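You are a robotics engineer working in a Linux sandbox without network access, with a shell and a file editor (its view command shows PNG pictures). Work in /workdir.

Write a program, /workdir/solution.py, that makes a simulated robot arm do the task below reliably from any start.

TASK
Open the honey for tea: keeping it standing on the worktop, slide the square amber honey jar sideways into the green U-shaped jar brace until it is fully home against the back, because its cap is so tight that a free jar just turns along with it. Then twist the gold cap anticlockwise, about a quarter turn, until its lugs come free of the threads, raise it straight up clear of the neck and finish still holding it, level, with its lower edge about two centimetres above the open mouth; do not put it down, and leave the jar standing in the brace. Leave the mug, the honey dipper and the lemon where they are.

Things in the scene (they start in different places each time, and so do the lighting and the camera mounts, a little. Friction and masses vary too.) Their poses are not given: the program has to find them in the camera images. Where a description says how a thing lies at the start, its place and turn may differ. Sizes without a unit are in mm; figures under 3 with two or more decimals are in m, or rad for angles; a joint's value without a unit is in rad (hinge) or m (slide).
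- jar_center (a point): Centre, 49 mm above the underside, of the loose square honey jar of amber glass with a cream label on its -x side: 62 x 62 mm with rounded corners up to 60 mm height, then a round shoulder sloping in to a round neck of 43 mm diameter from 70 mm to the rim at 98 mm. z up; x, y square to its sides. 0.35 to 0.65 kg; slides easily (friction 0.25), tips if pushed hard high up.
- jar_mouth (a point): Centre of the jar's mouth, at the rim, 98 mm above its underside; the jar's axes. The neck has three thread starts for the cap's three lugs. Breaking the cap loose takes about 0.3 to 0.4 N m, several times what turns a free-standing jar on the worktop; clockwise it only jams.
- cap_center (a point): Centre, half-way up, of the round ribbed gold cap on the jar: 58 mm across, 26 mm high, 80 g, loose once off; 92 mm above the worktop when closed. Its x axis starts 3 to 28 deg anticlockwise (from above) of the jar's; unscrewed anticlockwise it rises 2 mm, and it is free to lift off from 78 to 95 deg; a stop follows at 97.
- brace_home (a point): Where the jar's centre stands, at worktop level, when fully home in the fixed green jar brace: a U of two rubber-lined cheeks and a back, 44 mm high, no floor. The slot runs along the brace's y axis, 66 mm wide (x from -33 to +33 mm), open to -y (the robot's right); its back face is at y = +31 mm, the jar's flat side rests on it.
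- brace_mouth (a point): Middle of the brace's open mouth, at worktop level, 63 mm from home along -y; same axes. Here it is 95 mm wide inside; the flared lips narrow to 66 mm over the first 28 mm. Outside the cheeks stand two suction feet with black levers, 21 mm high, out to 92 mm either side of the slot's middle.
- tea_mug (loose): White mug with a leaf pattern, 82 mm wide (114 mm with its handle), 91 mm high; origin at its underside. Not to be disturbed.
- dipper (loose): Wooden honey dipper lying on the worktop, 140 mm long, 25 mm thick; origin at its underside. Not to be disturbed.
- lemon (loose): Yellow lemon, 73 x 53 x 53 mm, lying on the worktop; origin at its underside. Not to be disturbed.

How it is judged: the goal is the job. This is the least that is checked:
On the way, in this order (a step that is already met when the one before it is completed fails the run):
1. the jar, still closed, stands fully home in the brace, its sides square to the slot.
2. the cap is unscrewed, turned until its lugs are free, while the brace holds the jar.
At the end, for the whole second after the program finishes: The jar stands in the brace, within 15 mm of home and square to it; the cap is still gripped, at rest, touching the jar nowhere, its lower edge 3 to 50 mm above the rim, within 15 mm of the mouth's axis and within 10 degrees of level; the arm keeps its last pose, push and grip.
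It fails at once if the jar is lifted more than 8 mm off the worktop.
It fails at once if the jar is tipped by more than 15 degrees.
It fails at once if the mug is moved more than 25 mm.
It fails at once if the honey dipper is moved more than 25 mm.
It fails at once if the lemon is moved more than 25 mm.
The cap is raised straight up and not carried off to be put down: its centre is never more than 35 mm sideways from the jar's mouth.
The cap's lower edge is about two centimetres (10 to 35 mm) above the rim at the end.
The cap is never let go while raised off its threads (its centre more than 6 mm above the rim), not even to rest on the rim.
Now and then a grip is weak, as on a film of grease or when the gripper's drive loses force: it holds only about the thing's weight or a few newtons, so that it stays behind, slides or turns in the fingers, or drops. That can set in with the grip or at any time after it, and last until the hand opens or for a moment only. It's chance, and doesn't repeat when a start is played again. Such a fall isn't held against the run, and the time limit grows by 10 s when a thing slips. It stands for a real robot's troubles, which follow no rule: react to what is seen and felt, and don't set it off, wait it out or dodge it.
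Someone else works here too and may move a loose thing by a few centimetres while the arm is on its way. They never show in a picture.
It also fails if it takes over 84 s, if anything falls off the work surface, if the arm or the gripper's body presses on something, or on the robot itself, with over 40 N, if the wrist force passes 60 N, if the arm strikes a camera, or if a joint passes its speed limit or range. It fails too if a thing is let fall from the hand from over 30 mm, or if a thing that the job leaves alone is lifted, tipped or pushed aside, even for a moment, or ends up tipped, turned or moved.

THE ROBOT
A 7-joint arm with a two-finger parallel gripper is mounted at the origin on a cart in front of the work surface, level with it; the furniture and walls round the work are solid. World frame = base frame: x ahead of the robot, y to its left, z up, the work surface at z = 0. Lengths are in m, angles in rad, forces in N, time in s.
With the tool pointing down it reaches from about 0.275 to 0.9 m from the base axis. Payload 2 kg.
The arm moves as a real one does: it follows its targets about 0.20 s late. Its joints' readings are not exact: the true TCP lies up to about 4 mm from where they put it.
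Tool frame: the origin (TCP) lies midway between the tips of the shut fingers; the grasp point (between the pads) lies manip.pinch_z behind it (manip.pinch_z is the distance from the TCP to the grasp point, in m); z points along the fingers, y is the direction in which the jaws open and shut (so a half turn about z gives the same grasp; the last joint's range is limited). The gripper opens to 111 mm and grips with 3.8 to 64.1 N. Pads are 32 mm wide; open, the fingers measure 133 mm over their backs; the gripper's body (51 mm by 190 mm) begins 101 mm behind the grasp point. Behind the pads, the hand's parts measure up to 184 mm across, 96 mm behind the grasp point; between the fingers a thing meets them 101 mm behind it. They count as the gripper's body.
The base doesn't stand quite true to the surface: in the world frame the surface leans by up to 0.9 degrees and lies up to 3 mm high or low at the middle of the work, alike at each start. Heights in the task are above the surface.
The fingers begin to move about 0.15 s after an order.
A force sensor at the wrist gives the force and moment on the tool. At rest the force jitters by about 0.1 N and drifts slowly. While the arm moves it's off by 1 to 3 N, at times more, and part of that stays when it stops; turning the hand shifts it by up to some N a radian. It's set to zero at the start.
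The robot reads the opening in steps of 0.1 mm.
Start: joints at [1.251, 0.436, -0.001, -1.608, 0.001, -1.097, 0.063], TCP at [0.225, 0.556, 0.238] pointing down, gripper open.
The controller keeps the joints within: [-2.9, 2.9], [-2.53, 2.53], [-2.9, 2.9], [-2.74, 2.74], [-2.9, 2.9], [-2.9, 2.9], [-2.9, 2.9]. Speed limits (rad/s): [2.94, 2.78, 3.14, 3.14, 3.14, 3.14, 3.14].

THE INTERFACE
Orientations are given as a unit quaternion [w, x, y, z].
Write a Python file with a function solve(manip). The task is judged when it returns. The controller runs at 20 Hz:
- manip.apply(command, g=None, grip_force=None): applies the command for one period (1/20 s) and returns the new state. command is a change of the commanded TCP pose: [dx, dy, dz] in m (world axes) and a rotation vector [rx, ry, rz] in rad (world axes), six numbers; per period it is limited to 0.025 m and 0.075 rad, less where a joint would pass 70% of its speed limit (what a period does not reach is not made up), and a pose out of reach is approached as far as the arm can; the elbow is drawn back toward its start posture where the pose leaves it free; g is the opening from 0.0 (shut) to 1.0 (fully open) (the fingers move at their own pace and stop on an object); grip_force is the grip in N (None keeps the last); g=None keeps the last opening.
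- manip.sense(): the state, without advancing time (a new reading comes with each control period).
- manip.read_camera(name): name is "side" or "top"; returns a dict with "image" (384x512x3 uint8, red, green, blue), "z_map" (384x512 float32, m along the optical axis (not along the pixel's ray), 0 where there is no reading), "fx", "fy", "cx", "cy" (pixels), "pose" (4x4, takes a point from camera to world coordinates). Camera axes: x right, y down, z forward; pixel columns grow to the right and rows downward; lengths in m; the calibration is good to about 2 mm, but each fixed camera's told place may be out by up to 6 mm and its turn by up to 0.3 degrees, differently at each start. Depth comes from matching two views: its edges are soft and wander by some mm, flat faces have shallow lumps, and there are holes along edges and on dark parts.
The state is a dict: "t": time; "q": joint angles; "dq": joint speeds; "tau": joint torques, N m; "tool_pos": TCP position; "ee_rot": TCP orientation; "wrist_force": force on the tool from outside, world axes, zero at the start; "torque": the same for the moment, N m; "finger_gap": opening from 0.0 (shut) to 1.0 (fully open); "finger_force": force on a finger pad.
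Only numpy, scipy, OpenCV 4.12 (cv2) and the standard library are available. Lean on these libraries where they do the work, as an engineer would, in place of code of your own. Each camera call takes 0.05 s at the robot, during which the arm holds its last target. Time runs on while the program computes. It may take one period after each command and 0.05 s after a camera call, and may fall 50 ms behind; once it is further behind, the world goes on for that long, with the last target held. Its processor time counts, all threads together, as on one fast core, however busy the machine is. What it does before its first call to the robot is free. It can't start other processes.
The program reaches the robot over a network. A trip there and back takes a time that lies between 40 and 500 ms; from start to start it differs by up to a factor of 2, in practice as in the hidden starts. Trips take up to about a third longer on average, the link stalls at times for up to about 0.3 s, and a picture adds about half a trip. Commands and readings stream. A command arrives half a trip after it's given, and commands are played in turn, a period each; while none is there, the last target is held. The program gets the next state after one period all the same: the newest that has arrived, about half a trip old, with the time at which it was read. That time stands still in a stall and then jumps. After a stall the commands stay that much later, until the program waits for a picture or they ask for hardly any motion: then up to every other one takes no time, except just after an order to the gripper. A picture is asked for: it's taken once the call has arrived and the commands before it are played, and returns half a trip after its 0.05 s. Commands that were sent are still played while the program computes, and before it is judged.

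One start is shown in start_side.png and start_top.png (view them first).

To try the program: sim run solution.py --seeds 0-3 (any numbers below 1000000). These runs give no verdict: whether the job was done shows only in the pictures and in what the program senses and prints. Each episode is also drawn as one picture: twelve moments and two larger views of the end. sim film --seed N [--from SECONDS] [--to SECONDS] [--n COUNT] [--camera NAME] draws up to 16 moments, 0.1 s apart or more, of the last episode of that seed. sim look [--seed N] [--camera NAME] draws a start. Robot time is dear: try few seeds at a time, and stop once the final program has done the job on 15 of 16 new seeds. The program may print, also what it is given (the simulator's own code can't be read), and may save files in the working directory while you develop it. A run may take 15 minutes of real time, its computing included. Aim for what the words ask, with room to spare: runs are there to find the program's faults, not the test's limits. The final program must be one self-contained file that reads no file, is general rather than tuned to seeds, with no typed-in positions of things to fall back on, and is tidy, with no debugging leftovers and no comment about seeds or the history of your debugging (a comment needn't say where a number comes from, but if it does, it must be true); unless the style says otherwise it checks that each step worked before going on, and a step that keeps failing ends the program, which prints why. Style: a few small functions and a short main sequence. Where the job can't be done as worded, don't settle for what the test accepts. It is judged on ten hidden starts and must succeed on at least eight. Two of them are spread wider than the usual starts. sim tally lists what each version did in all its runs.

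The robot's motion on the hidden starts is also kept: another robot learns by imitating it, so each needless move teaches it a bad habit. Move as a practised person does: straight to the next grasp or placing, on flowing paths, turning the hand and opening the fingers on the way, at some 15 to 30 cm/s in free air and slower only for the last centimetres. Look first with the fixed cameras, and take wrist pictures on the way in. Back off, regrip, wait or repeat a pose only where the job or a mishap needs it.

View /workdir/start_side.png

View /workdir/start_top.png

```bash
cd /workdir; ls -la; sim --help; sim run --help; python -V; nproc
```

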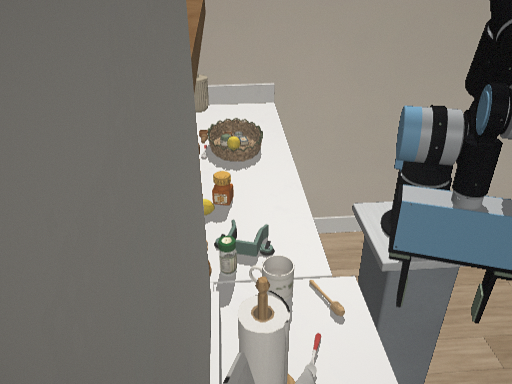

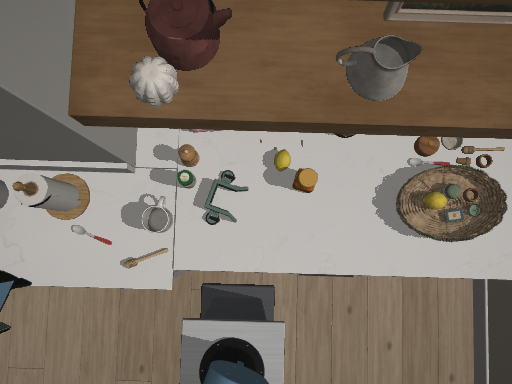

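```text
total 476
drwxr-xr-x  3 agent agent   4096 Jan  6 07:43 .
drwxr-xr-x 23 root  root    4096 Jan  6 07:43 ..
drwxr-xr-x  2 agent agent   4096 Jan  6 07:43 pics
-rw-r--r--  1 agent agent 272985 Jan  1  1970 start_side.png
-rw-r--r--  1 agent agent 200320 Jan  1  1970 start_top.png
usage: sim [-h] {run,look,film,tally} ...

positional arguments:
  {run,look,film,tally}

options:
  -h, --help            show this help message and exit
usage: sim run [-h] [--seeds SEEDS] [--film] program

positional arguments:
  program

options:
  -h, --help     show this help message and exit
  --seeds SEEDS
  --film
Python 3.13.15
4
```

```bash
cd /workdir; sim look --help; sim film --help; sim tally; mkdir -p d; cat > cap.py <<'E'
import numpy as np, pickle, time, os
def solve(manip):
    print([a for a in dir(manip) if not a.startswith('_')], manip.pinch_z)
    s=manip.sense(); print(s)
    out={'s':s}
    for n in ('top','side'):
        c=manip.read_camera(n); out[n]=c
        print(n,c['fx'],c['fy'],c['cx'],c['cy'],np.round(c['pose'],3), manip.sense()['t'])
    out['top2']=manip.read_camera('top')
    k=len(os.listdir('/workdir/d'))
    pickle.dump(out,open('/workdir/d/c%d_%d.pkl'%(k,os.getpid()),'wb'))
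E
sim run cap.py --seeds 0-1; ls d pics
```

```text
usage: sim look [-h] [--seed SEED] [--camera CAMERA]

options:
  -h, --help       show this help message and exit
  --seed SEED
  --camera CAMERA
usage: sim film [-h] [--seed SEED] [--from START] [--to STOP] [--n N]
                [--camera CAMERA]

options:
  -h, --help       show this help message and exit
  --seed SEED
  --from START
  --to STOP
  --n N
  --camera CAMERA
no runs yet
seed 0: ran (1.92 s)
  peaks (forces smoothed over 0.04 s; joint_speed as a share of its limit): {'wrist_N': 0.03, 'joint_speed': 0.0}
  printed:
    ['PlanningError', 'apply', 'pinch_z', 'read_camera', 'sense'] 0.0115
    {'t': 0.0, 'q': array([ 1.25140095e+00,  4.36968652e-01, -1.12159549e-03, -1.60900144e+00,
            7.24602187e-04, -1.09713030e+00,  6.30083250e-02]), 'dq': array([-7.86068414e-04, -2.37633671e-04, -4.94173032e-04, -9.36946265e-06,
            9.95966056e-05,  7.81996915e-04,  4.59407689e-04]), 'tau': array([-2.37527838e-01, -3.90838614e+01, -2.15170731e+00,  1.39024104e+01,
           -7.16925854e-01,  6.27545448e-03,  2.68062734e-02]), 'tool_pos': array([0.22440074, 0.55593564, 0.23776153]), 'ee_rot': array([ 3.92853386e-04,  8.28975496e-01,  5.59284411e-01, -6.48818726e-04]), 'wrist_force': array([0., 0., 0.]), 'torque': array([-0.00156379, -0.00101152, -0.00235219]), 'finger_force': 0.0, 'finger_gap': 1.0001079330814895}
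    top 447.1224176508739 447.1224176508739 248.44861054993285 195.53329014065392 [[ 0.003 -0.997  0.074  0.425]
     [-1.    -0.002  0.003 -0.032]
     [-0.002 -0.074 -0.997  1.395]
     [ 0.     0.     0.     1.   ]] 0.1333
    side 435.26977637442445 435.26977637442445 252.56662409305494 195.12923178158428 [[-0.999  0.022 -0.024  0.536]
     [ 0.032  0.526 -0.85   1.073]
     [-0.006 -0.85  -0.526  0.784]
     [ 0.     0.     0.     1.   ]] 0.3833
seed 1: ran (2.08 s)
  peaks (forces smoothed over 0.04 s; joint_speed as a share of its limit): {'wrist_N': 0.03, 'joint_speed': 0.0}
  printed:
    ['PlanningError', 'apply', 'pinch_z', 'read_camera', 'sense'] 0.0115
    {'t': 0.0, 'q': array([ 1.25140632e+00,  4.36973576e-01, -1.12908801e-03, -1.60900679e+00,
            7.26119872e-04, -1.09711609e+00,  6.29977057e-02]), 'dq': array([-6.82351730e-04,  2.57695735e-05,  8.59012561e-04,  6.04213358e-04,
            1.88627707e-04,  2.43626348e-04,  6.62607579e-04]), 'tau': array([-2.33615527e-01, -3.90547501e+01, -2.13771244e+00,  1.39370641e+01,
           -6.90993867e-01,  1.74562375e-02,  2.63504686e-02]), 'tool_pos': array([0.22440164, 0.55593647, 0.23775692]), 'ee_rot': array([ 3.92370461e-04,  8.28973119e-01,  5.59287936e-01, -6.46701011e-04]), 'wrist_force': array([0., 0., 0.]), 'torque': array([ 0.00232116, -0.00531071,  0.00157123]), 'finger_force': 0.0, 'finger_gap': 1.0001079330814895}
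    top 447.1224176508739 447.1224176508739 248.44861054993285 195.53329014065392 [[-0.019 -0.999  0.05   0.425]
     [-1.     0.019 -0.002 -0.043]
     [ 0.002 -0.05  -0.999  1.391]
     [ 0.     0.     0.     1.   ]] 0.1917
    side 435.26977637442445 435.26977637442445 252.56662409305494 195.12923178158428 [[-0.999  0.027 -0.039  0.553]
     [ 0.048  0.539 -0.841  1.077]
     [-0.002 -0.842 -0.54   0.807]
     [ 0.     0.     0.     1.   ]] 0.4417
2 run
d:
c0_866.pkl
c1_867.pkl

pics:
```

```bash
cd /workdir; sim run cap.py --seeds 2-9 >/dev/null; ls d pics; cat > v.py <<'E'
import numpy as np, pickle, glob, cv2
fs=sorted(glob.glob('d/c*.pkl'),key=lambda f:int(f.split('_')[1][:-4]))
def cloud(c):
    v,u=np.mgrid[:384,:512]; z=c['z_map']
    P=np.stack([(u-c['cx'])/c['fx']*z,(v-c['cy'])/c['fy']*z,z],-1)
    return P@c['pose'][:3,:3].T+c['pose'][:3,3]
if __name__=='__main__':
    T=[];S=[]
    for f in fs:
        o=pickle.load(open(f,'rb'))
        T.append(cv2.resize(o['top']['image'][100:300,100:400],None,fx=2,fy=2,interpolation=cv2.INTER_CUBIC))
        S.append(cv2.resize(o['side']['image'][130:330,170:370],None,fx=2,fy=2,interpolation=cv2.INTER_CUBIC))
    T+= [T[0]*0]*2
    cv2.imwrite('t.png',np.vstack([np.hstack(T[i:i+3]) for i in range(0,12,3)])[...,::-1])
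    cv2.imwrite('s.png',np.vstack([np.hstack(S[i:i+5]) for i in range(0,10,5)])[...,::-1])
E
python v.py; python -c "import matplotlib"
```

View /workdir/t.png

View /workdir/s.png

```text
d:
c0_866.pkl
c1_867.pkl
c2_906.pkl
c3_905.pkl
c4_907.pkl
c5_904.pkl
c6_936.pkl
c7_942.pkl
c8_939.pkl
c9_945.pkl

pics:
Traceback (most recent call last):
  File "<string>", line 1, in <module>
    import matplotlib
ModuleNotFoundError: No module named 'matplotlib'
```

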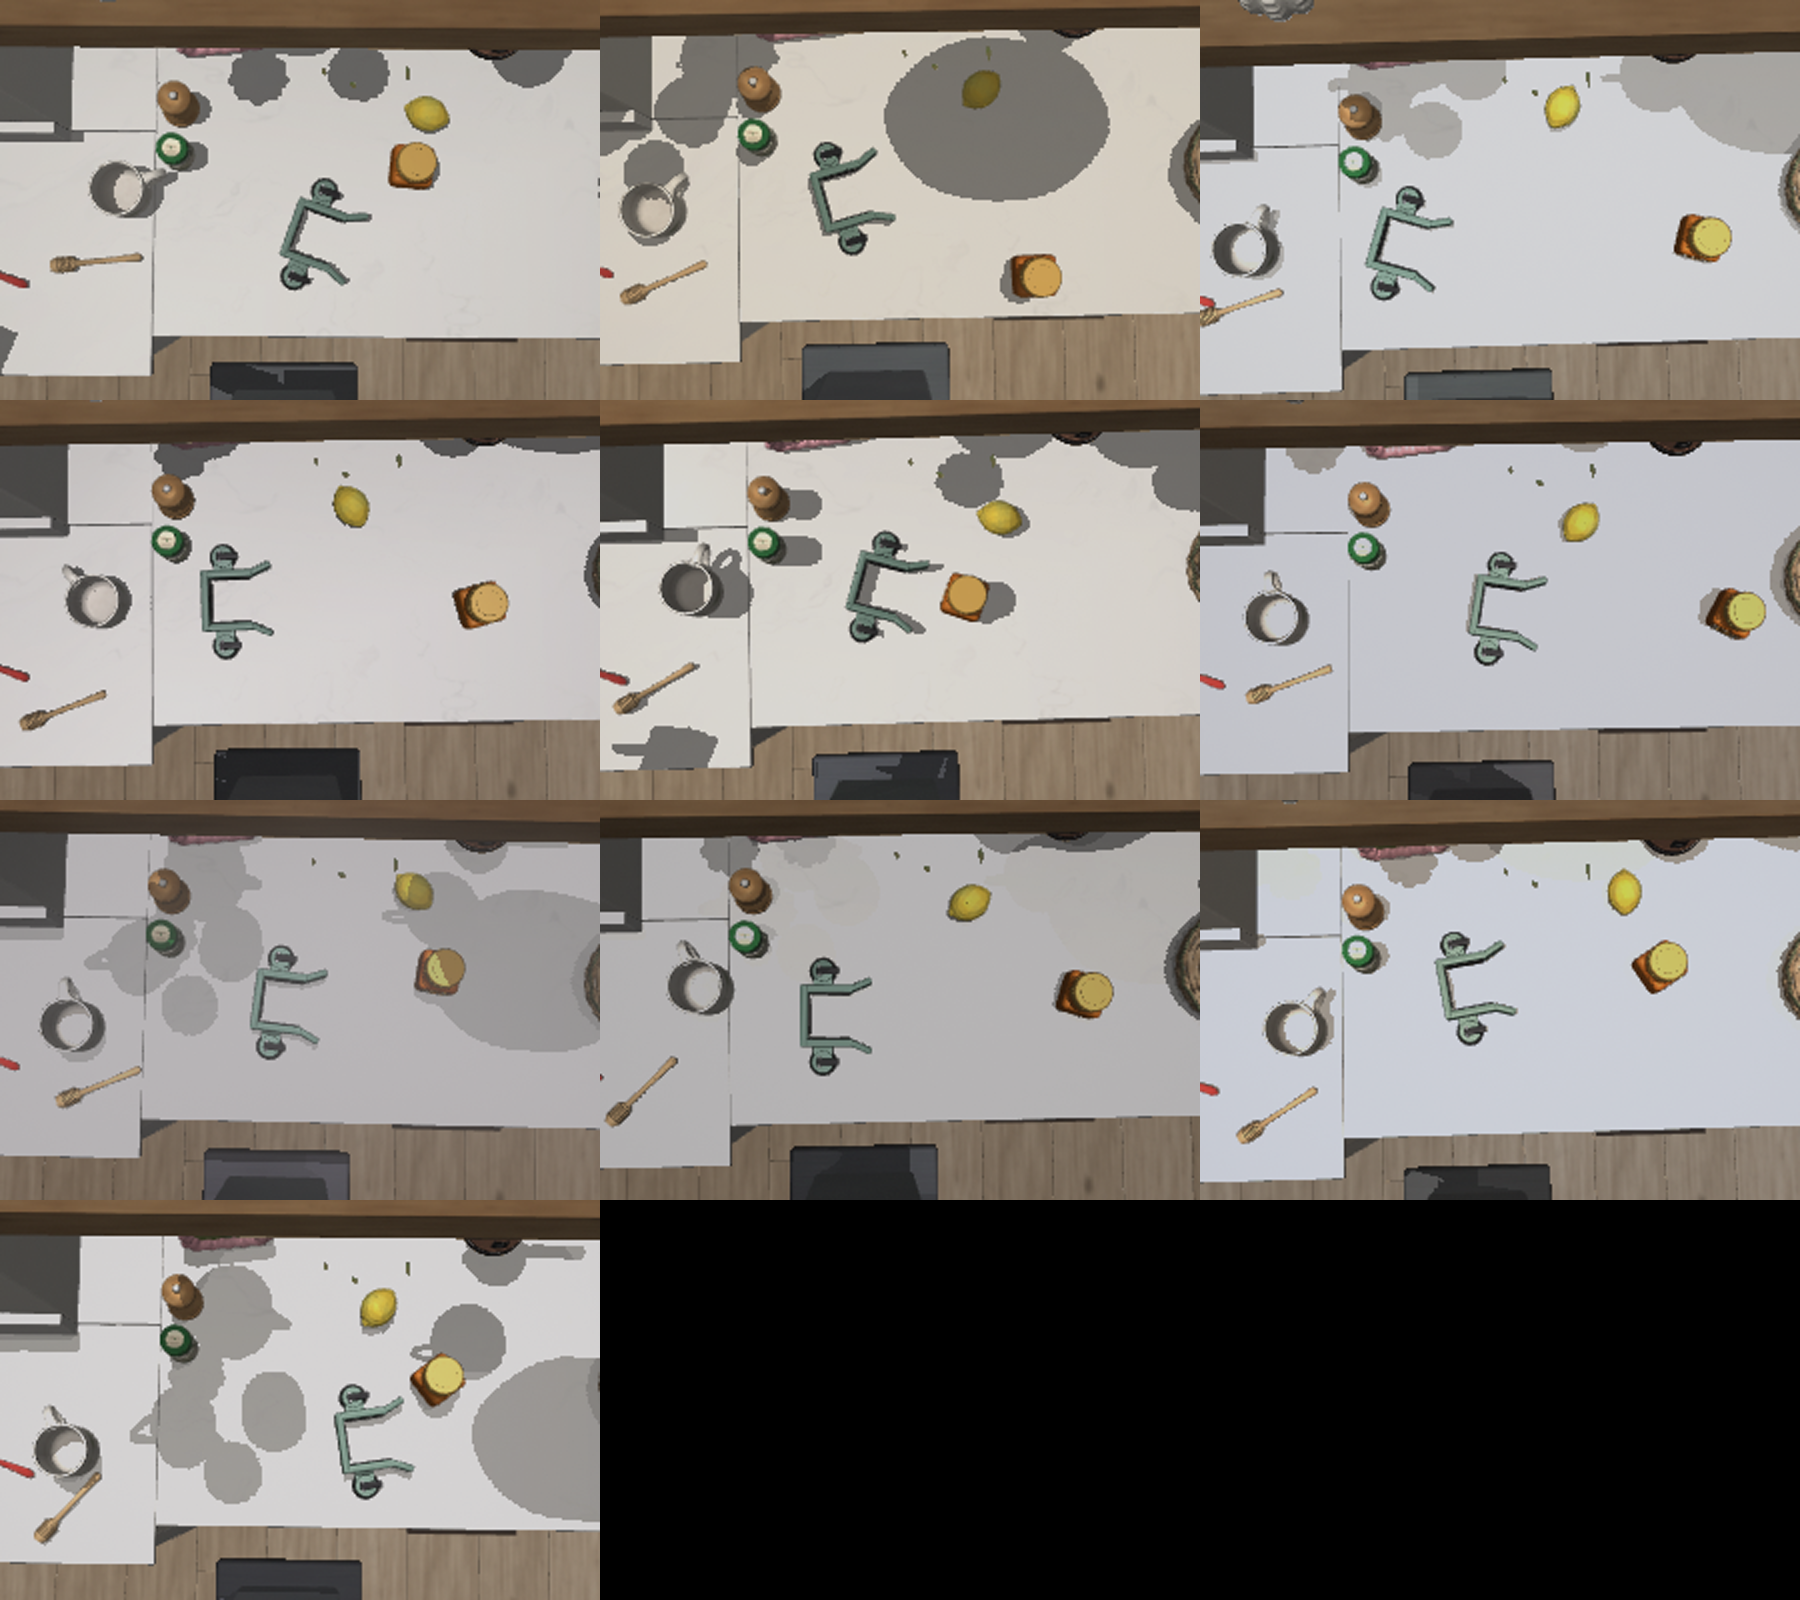

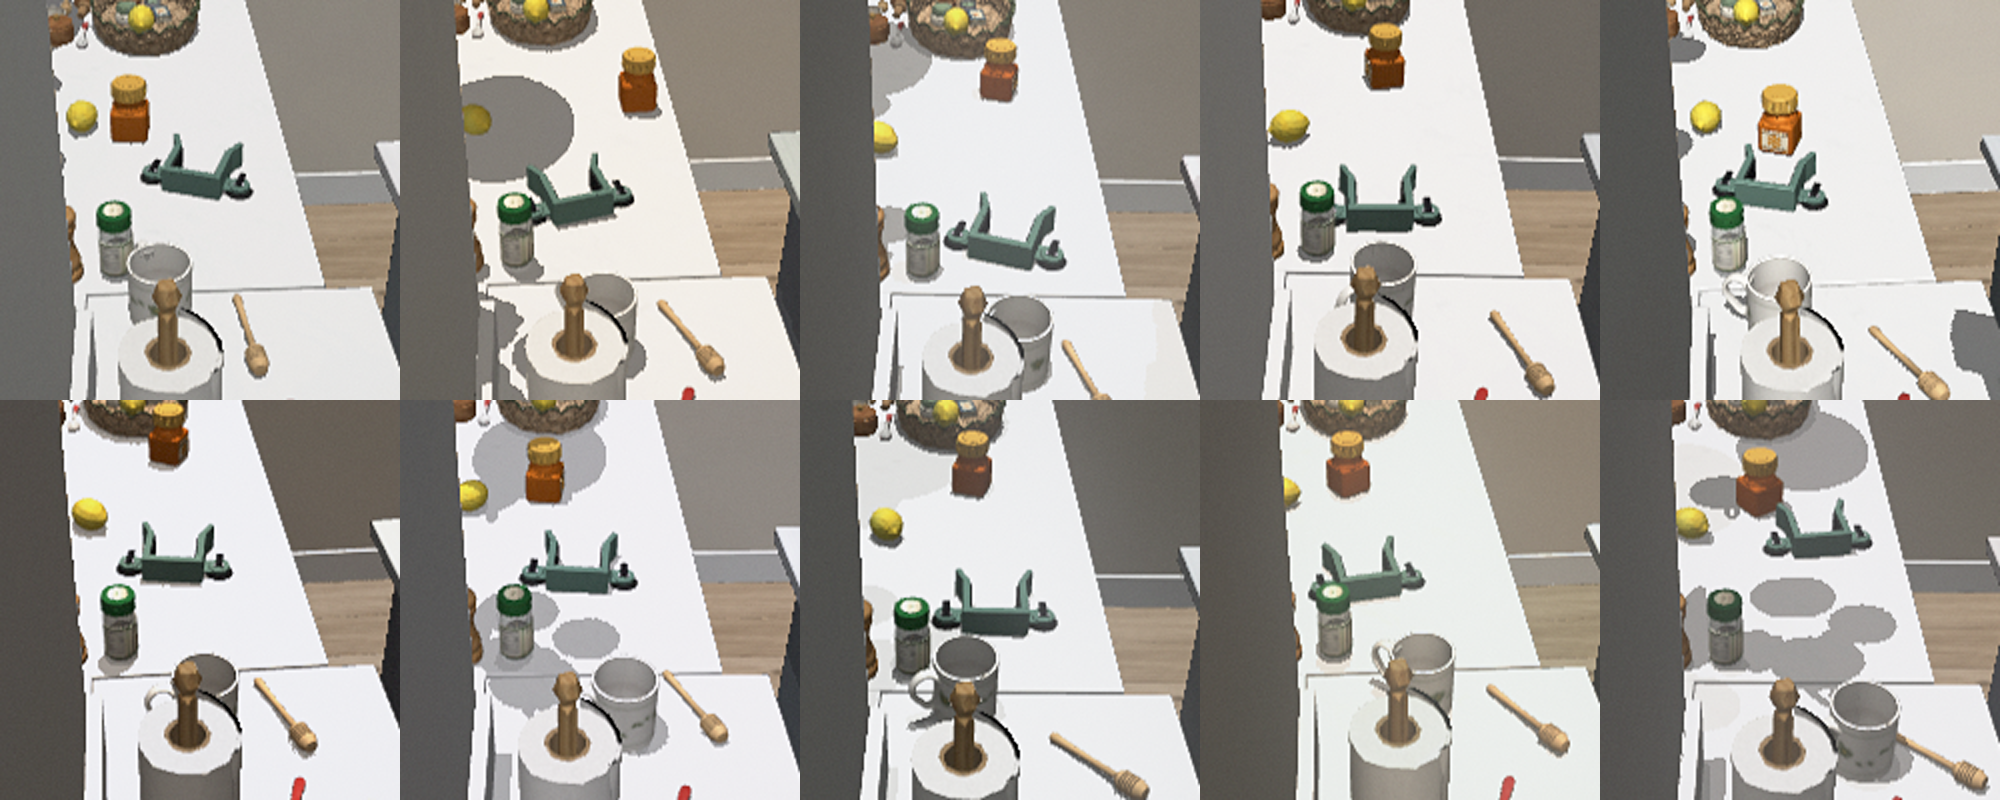

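```bash
cd /workdir; cat > v2.py <<'E'
from v import *
o=pickle.load(open(fs[0],'rb'))
rows=[]
for k in (0,4,9):
  o=pickle.load(open(fs[k],'rb'))
  r=[]
  for n,sl in (('top',np.s_[150:260,200:340]),('side',np.s_[150:260,190:330])):
    c=o[n];P=cloud(c);h=P[...,2]
    im=cv2.applyColorMap(np.clip((h+.01)/.13*255,0,255).astype(np.uint8),cv2.COLORMAP_TURBO); im[c['z_map']==0]=0
    r+=[cv2.resize(x[sl],None,fx=3.5,fy=3.5,interpolation=cv2.INTER_NEAREST) for x in (c['image'][...,::-1],im)]
  rows.append(np.hstack(r))
cv2.imwrite('t.png',np.vstack(rows))
o=pickle.load(open(fs[0],'rb'))
r=[]
for n in ('top','side'):
    c=o[n];P=cloud(c);h=P[...,2]
    im=cv2.applyColorMap(np.clip((h+.05)/.8*255,0,255).astype(np.uint8),cv2.COLORMAP_TURBO); im[c['z_map']==0]=0
    r.append(np.vstack([c['image'][...,::-1],im]))
cv2.imwrite('s.png',cv2.resize(np.hstack(r),None,fx=1.6,fy=1.6))
P=cloud(o['top'])
for u,v in [(250,110),(250,118),(250,122),(250,126),(250,135),(300,200),(250,260),(187,150),(186,174),(30,190),(100,150),(100,165),(60,130),(450,200),(400,200),(307,180)]: print(u,v,P[v,u].round(3))
print(np.abs(o['top']['z_map']-o['top2']['z_map'])[200:260,320:380].mean(), np.abs(o['top']['image'].astype(int)-o['top2']['image'])[200:260,320:380].mean())
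E
python v2.py
```

View /workdir/t.png

View /workdir/s.png

```text
250 110 [ 0.656 -0.033  0.537]
250 118 [ 0.653 -0.033  0.485]
250 122 [ 0.425 -0.032  1.395]
250 126 [ 0.749 -0.033  0.003]
250 135 [ 0.723 -0.033 -0.014]
300 200 [ 0.515 -0.19  -0.001]
250 260 [ 0.328 -0.034 -0.003]
187 150 [0.653 0.15  0.107]
186 174 [0.583 0.152 0.106]
30 190 [0.525 0.542 0.232]
100 150 [0.63  0.36  0.235]
100 165 [0.613 0.412 0.079]
60 130 [0.628 0.361 0.481]
450 200 [ 0.516 -0.655  0.006]
400 200 [ 0.516 -0.5    0.006]
307 180 [ 0.567 -0.2    0.097]
0.01682962 0.2627777777777778
```

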